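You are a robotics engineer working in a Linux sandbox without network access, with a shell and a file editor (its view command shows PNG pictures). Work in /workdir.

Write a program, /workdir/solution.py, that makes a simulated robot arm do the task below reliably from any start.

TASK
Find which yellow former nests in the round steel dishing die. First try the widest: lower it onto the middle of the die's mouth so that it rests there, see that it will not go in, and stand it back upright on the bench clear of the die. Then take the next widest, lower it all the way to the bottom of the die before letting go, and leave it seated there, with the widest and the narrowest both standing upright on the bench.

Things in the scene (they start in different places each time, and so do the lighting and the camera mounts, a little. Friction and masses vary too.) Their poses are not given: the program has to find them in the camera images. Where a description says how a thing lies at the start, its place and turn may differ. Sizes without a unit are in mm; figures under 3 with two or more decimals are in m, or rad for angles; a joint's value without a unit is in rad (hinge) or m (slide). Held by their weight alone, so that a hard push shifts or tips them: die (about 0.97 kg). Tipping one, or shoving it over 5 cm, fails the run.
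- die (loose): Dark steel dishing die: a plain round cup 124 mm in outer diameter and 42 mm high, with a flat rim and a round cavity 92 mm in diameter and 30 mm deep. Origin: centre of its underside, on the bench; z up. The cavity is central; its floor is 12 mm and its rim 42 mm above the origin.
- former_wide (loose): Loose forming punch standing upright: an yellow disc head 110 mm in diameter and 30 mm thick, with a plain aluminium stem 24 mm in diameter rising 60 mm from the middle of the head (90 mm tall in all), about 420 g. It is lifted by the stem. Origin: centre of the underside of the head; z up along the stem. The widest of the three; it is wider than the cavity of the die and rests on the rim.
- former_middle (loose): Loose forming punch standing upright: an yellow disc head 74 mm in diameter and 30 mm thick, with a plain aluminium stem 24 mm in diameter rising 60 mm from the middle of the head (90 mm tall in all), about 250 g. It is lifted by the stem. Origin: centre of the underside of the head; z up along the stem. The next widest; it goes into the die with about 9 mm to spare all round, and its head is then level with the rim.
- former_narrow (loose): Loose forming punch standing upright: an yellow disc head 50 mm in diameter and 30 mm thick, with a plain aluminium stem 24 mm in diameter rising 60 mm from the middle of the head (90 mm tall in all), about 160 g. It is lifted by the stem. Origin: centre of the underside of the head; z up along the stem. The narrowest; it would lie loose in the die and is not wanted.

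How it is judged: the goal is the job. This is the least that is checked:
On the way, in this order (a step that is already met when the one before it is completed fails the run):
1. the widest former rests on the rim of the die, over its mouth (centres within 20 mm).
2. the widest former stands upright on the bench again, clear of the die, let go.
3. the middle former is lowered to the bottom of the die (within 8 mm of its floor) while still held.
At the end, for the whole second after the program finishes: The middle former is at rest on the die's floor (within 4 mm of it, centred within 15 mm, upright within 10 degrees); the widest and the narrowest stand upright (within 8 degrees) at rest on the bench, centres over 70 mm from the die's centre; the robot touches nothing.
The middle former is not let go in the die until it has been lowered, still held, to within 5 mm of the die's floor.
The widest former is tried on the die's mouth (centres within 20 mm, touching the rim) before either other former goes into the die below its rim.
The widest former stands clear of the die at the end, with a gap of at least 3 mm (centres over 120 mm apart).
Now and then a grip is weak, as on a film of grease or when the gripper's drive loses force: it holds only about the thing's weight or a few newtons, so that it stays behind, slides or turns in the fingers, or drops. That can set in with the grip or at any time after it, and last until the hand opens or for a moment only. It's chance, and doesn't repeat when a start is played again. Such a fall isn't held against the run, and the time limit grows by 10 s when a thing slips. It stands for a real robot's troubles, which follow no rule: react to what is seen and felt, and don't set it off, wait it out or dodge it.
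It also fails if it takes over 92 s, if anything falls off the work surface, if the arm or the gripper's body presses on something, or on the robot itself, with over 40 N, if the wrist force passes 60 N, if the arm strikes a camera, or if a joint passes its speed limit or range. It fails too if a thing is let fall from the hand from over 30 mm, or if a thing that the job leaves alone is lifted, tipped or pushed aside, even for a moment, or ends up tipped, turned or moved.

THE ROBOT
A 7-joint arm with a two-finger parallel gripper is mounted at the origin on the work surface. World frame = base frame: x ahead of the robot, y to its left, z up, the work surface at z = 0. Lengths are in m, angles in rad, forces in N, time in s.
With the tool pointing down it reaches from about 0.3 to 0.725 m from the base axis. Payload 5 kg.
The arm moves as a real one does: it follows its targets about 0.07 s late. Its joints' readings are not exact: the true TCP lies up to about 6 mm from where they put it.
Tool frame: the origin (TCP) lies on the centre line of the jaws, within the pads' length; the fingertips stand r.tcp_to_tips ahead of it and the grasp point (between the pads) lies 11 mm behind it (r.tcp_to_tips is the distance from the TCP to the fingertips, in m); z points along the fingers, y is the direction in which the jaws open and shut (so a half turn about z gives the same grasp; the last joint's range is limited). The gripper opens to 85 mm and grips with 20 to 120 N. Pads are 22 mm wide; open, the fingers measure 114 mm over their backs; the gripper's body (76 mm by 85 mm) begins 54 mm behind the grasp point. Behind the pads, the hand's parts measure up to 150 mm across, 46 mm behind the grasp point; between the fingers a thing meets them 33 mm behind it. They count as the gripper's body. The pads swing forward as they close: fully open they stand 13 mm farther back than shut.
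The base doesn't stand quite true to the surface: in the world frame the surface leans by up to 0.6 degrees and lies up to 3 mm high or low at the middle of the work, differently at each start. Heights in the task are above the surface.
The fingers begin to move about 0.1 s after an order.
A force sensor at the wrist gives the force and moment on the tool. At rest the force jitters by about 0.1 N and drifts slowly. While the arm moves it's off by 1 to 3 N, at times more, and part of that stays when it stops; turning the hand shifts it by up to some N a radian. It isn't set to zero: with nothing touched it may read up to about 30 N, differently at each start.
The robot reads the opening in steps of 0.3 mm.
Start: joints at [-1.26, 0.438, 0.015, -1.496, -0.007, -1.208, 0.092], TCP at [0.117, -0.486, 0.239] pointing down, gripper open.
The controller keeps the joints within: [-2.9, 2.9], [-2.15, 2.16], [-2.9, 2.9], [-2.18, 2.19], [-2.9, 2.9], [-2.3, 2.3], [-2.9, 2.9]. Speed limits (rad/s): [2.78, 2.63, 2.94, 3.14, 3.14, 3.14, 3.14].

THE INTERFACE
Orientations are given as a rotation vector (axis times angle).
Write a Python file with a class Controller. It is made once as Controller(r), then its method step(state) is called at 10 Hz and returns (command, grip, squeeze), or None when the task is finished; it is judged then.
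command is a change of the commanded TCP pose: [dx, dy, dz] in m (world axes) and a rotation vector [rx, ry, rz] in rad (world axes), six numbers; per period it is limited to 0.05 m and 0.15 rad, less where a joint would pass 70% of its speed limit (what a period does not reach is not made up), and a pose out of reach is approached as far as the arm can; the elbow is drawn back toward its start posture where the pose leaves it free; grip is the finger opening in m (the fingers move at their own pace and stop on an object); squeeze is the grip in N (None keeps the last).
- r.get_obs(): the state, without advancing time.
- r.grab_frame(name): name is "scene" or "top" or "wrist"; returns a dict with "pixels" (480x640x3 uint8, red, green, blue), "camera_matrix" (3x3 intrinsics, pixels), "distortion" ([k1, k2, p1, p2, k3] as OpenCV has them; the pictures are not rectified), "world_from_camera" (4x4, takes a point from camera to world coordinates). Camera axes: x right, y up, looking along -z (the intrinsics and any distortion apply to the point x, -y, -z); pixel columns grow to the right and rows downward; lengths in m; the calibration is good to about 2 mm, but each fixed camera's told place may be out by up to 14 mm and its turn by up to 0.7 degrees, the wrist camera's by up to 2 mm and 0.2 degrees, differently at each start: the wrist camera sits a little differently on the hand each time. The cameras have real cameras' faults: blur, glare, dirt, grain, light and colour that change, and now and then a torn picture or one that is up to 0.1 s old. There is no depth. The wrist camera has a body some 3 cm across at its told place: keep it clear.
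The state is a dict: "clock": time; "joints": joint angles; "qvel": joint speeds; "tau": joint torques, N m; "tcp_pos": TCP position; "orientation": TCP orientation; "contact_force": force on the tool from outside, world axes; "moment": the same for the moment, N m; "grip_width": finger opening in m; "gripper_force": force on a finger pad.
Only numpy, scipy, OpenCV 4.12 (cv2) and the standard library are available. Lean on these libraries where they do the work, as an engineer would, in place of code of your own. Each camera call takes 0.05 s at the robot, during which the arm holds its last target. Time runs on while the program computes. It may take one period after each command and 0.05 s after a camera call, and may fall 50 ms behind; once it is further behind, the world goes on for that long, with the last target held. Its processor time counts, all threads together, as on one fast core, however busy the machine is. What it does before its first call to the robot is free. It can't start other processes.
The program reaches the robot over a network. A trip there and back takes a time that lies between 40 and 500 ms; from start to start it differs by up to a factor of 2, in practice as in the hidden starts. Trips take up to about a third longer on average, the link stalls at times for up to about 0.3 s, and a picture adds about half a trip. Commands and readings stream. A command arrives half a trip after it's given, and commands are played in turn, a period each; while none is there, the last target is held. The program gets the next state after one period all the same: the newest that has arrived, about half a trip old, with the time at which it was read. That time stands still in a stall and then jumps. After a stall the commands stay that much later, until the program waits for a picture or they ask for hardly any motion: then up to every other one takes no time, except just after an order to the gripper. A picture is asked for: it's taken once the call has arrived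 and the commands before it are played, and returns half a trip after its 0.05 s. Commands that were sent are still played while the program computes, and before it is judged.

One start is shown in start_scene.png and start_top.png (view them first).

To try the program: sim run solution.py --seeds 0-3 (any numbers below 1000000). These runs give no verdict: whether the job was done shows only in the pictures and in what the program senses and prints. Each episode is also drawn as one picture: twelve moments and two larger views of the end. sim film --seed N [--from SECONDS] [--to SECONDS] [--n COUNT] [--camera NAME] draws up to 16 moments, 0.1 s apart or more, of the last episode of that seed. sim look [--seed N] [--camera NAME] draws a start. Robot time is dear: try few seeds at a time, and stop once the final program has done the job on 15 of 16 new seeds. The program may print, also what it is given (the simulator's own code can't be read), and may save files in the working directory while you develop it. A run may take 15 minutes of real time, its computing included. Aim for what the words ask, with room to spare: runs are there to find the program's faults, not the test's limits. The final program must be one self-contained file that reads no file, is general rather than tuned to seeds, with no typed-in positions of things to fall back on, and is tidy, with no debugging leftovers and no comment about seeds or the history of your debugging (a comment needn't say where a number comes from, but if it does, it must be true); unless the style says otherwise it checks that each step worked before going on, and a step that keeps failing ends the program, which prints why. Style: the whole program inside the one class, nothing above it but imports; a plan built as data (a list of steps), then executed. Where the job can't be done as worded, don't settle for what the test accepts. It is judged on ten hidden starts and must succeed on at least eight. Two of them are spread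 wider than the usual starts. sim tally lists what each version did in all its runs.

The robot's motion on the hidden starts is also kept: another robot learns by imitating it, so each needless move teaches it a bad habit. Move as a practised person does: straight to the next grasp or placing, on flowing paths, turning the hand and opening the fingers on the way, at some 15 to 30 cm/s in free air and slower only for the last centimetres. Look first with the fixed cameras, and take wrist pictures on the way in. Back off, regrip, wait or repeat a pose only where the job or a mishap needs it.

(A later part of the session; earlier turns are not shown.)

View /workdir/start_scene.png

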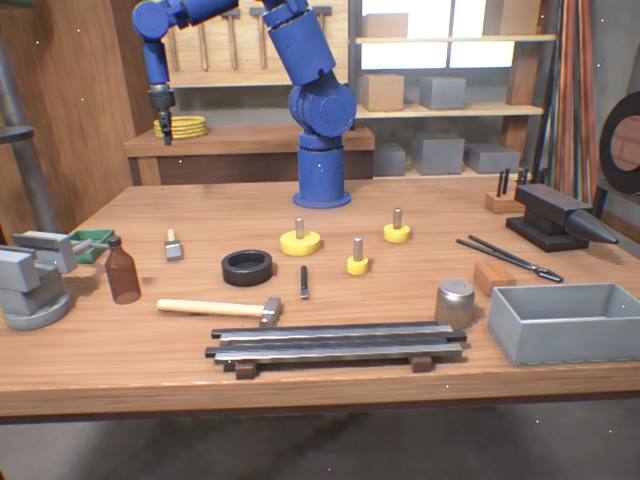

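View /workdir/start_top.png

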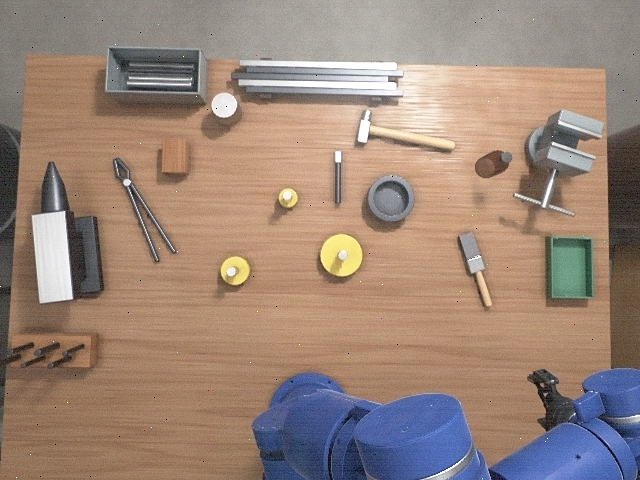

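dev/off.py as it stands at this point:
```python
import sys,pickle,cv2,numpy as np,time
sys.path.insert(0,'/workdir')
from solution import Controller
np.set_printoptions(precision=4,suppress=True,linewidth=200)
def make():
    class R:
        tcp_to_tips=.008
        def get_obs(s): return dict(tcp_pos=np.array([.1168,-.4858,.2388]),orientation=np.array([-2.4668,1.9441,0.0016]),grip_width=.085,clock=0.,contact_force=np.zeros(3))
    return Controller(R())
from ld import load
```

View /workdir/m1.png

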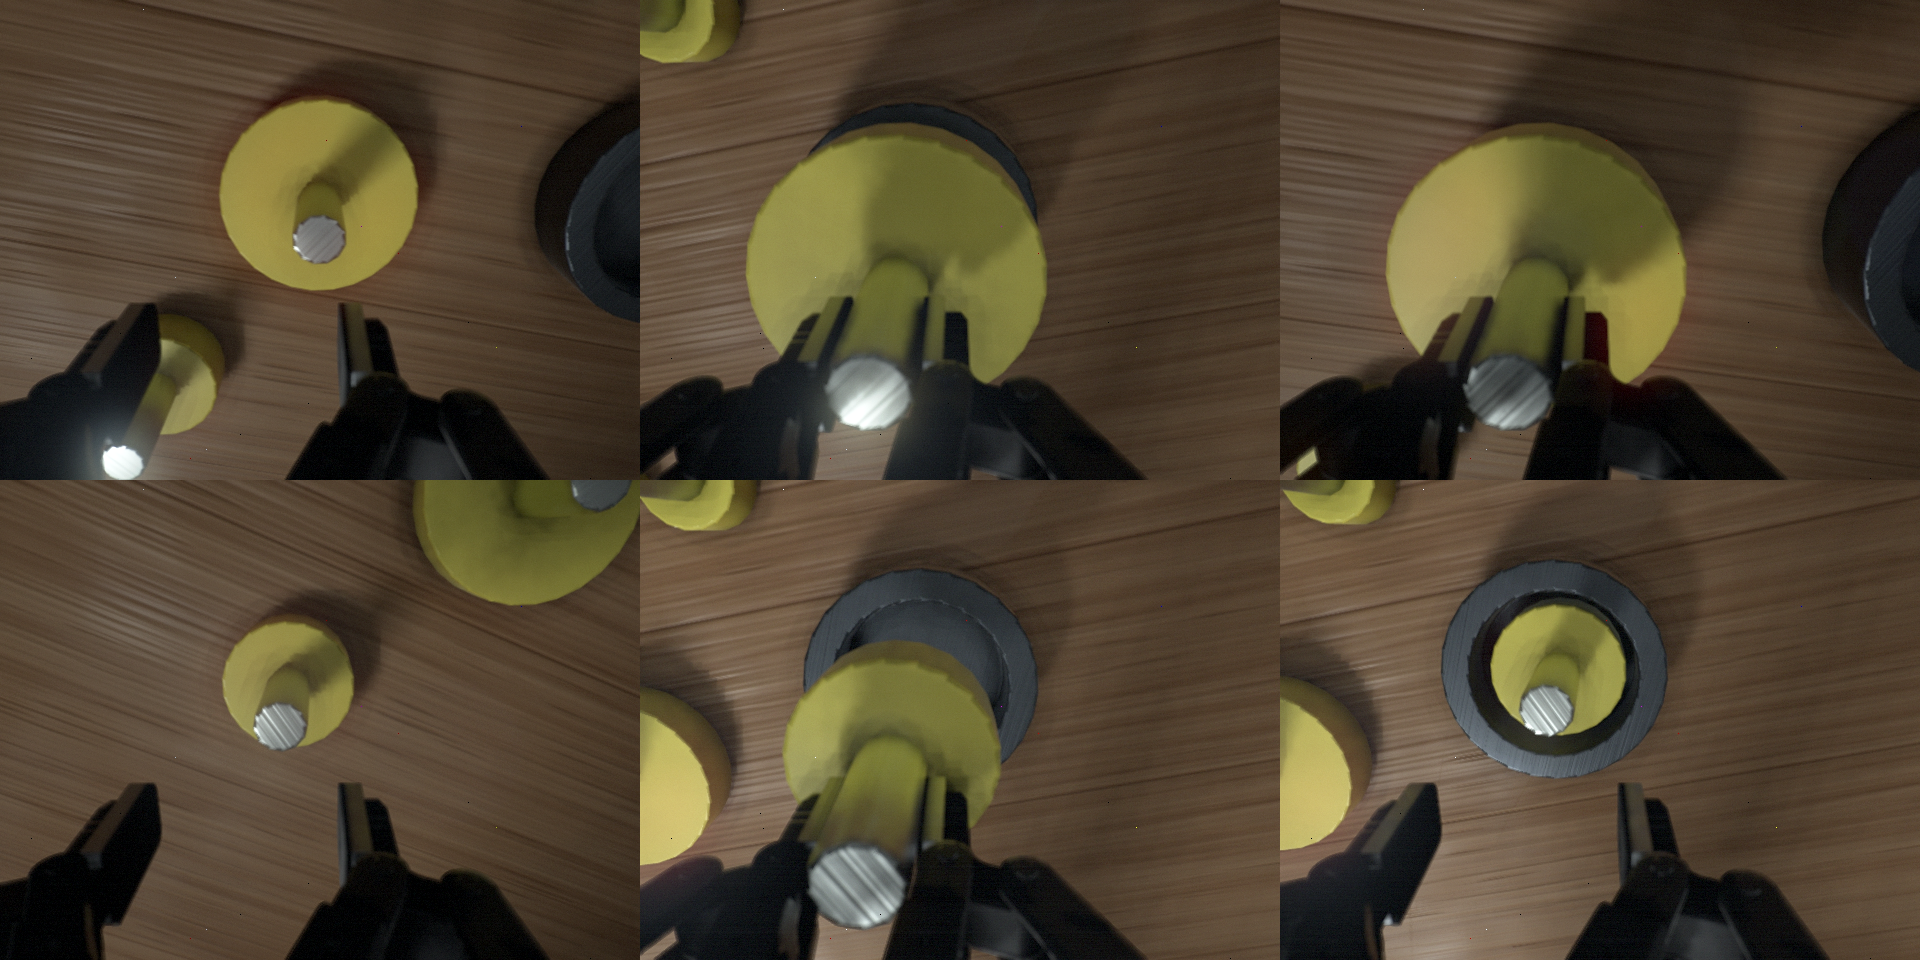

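```bash
cd /workdir/dev; cat > t2.py <<'E'
from off import *
L=load(0);W=[f for k,f,_,_ in L['frames'] if k=='wrist']
rows=[]
for i,(x,y) in ((0,(200,70)),(3,(170,90)),(1,(100,90)),(4,(140,80))):
    w=250 if i in(0,3) else 360
    im=W[i]['pixels'][y:y+w,x:x+w]
    R,G,B=cv2.split(cv2.GaussianBlur(cv2.medianBlur(np.ascontiguousarray(im),3).astype('f4'),(0,0),.9))
    fs=[128+500*(2*G-R-B)/(R+G+B+30),128+300*(B-R)/(B+R+20),2*(G-B),100+2*(2*G-R-B)]
    rows.append(np.hstack([cv2.resize(a,(400,400),interpolation=cv2.INTER_CUBIC) for a in [im[...,::-1]]+[cv2.cvtColor(np.clip(a,0,255).astype('u1'),8) for a in fs]]))
cv2.imwrite('../m1.png',np.vstack(rows))
E
python3 t2.py
```

View /workdir/m1.png

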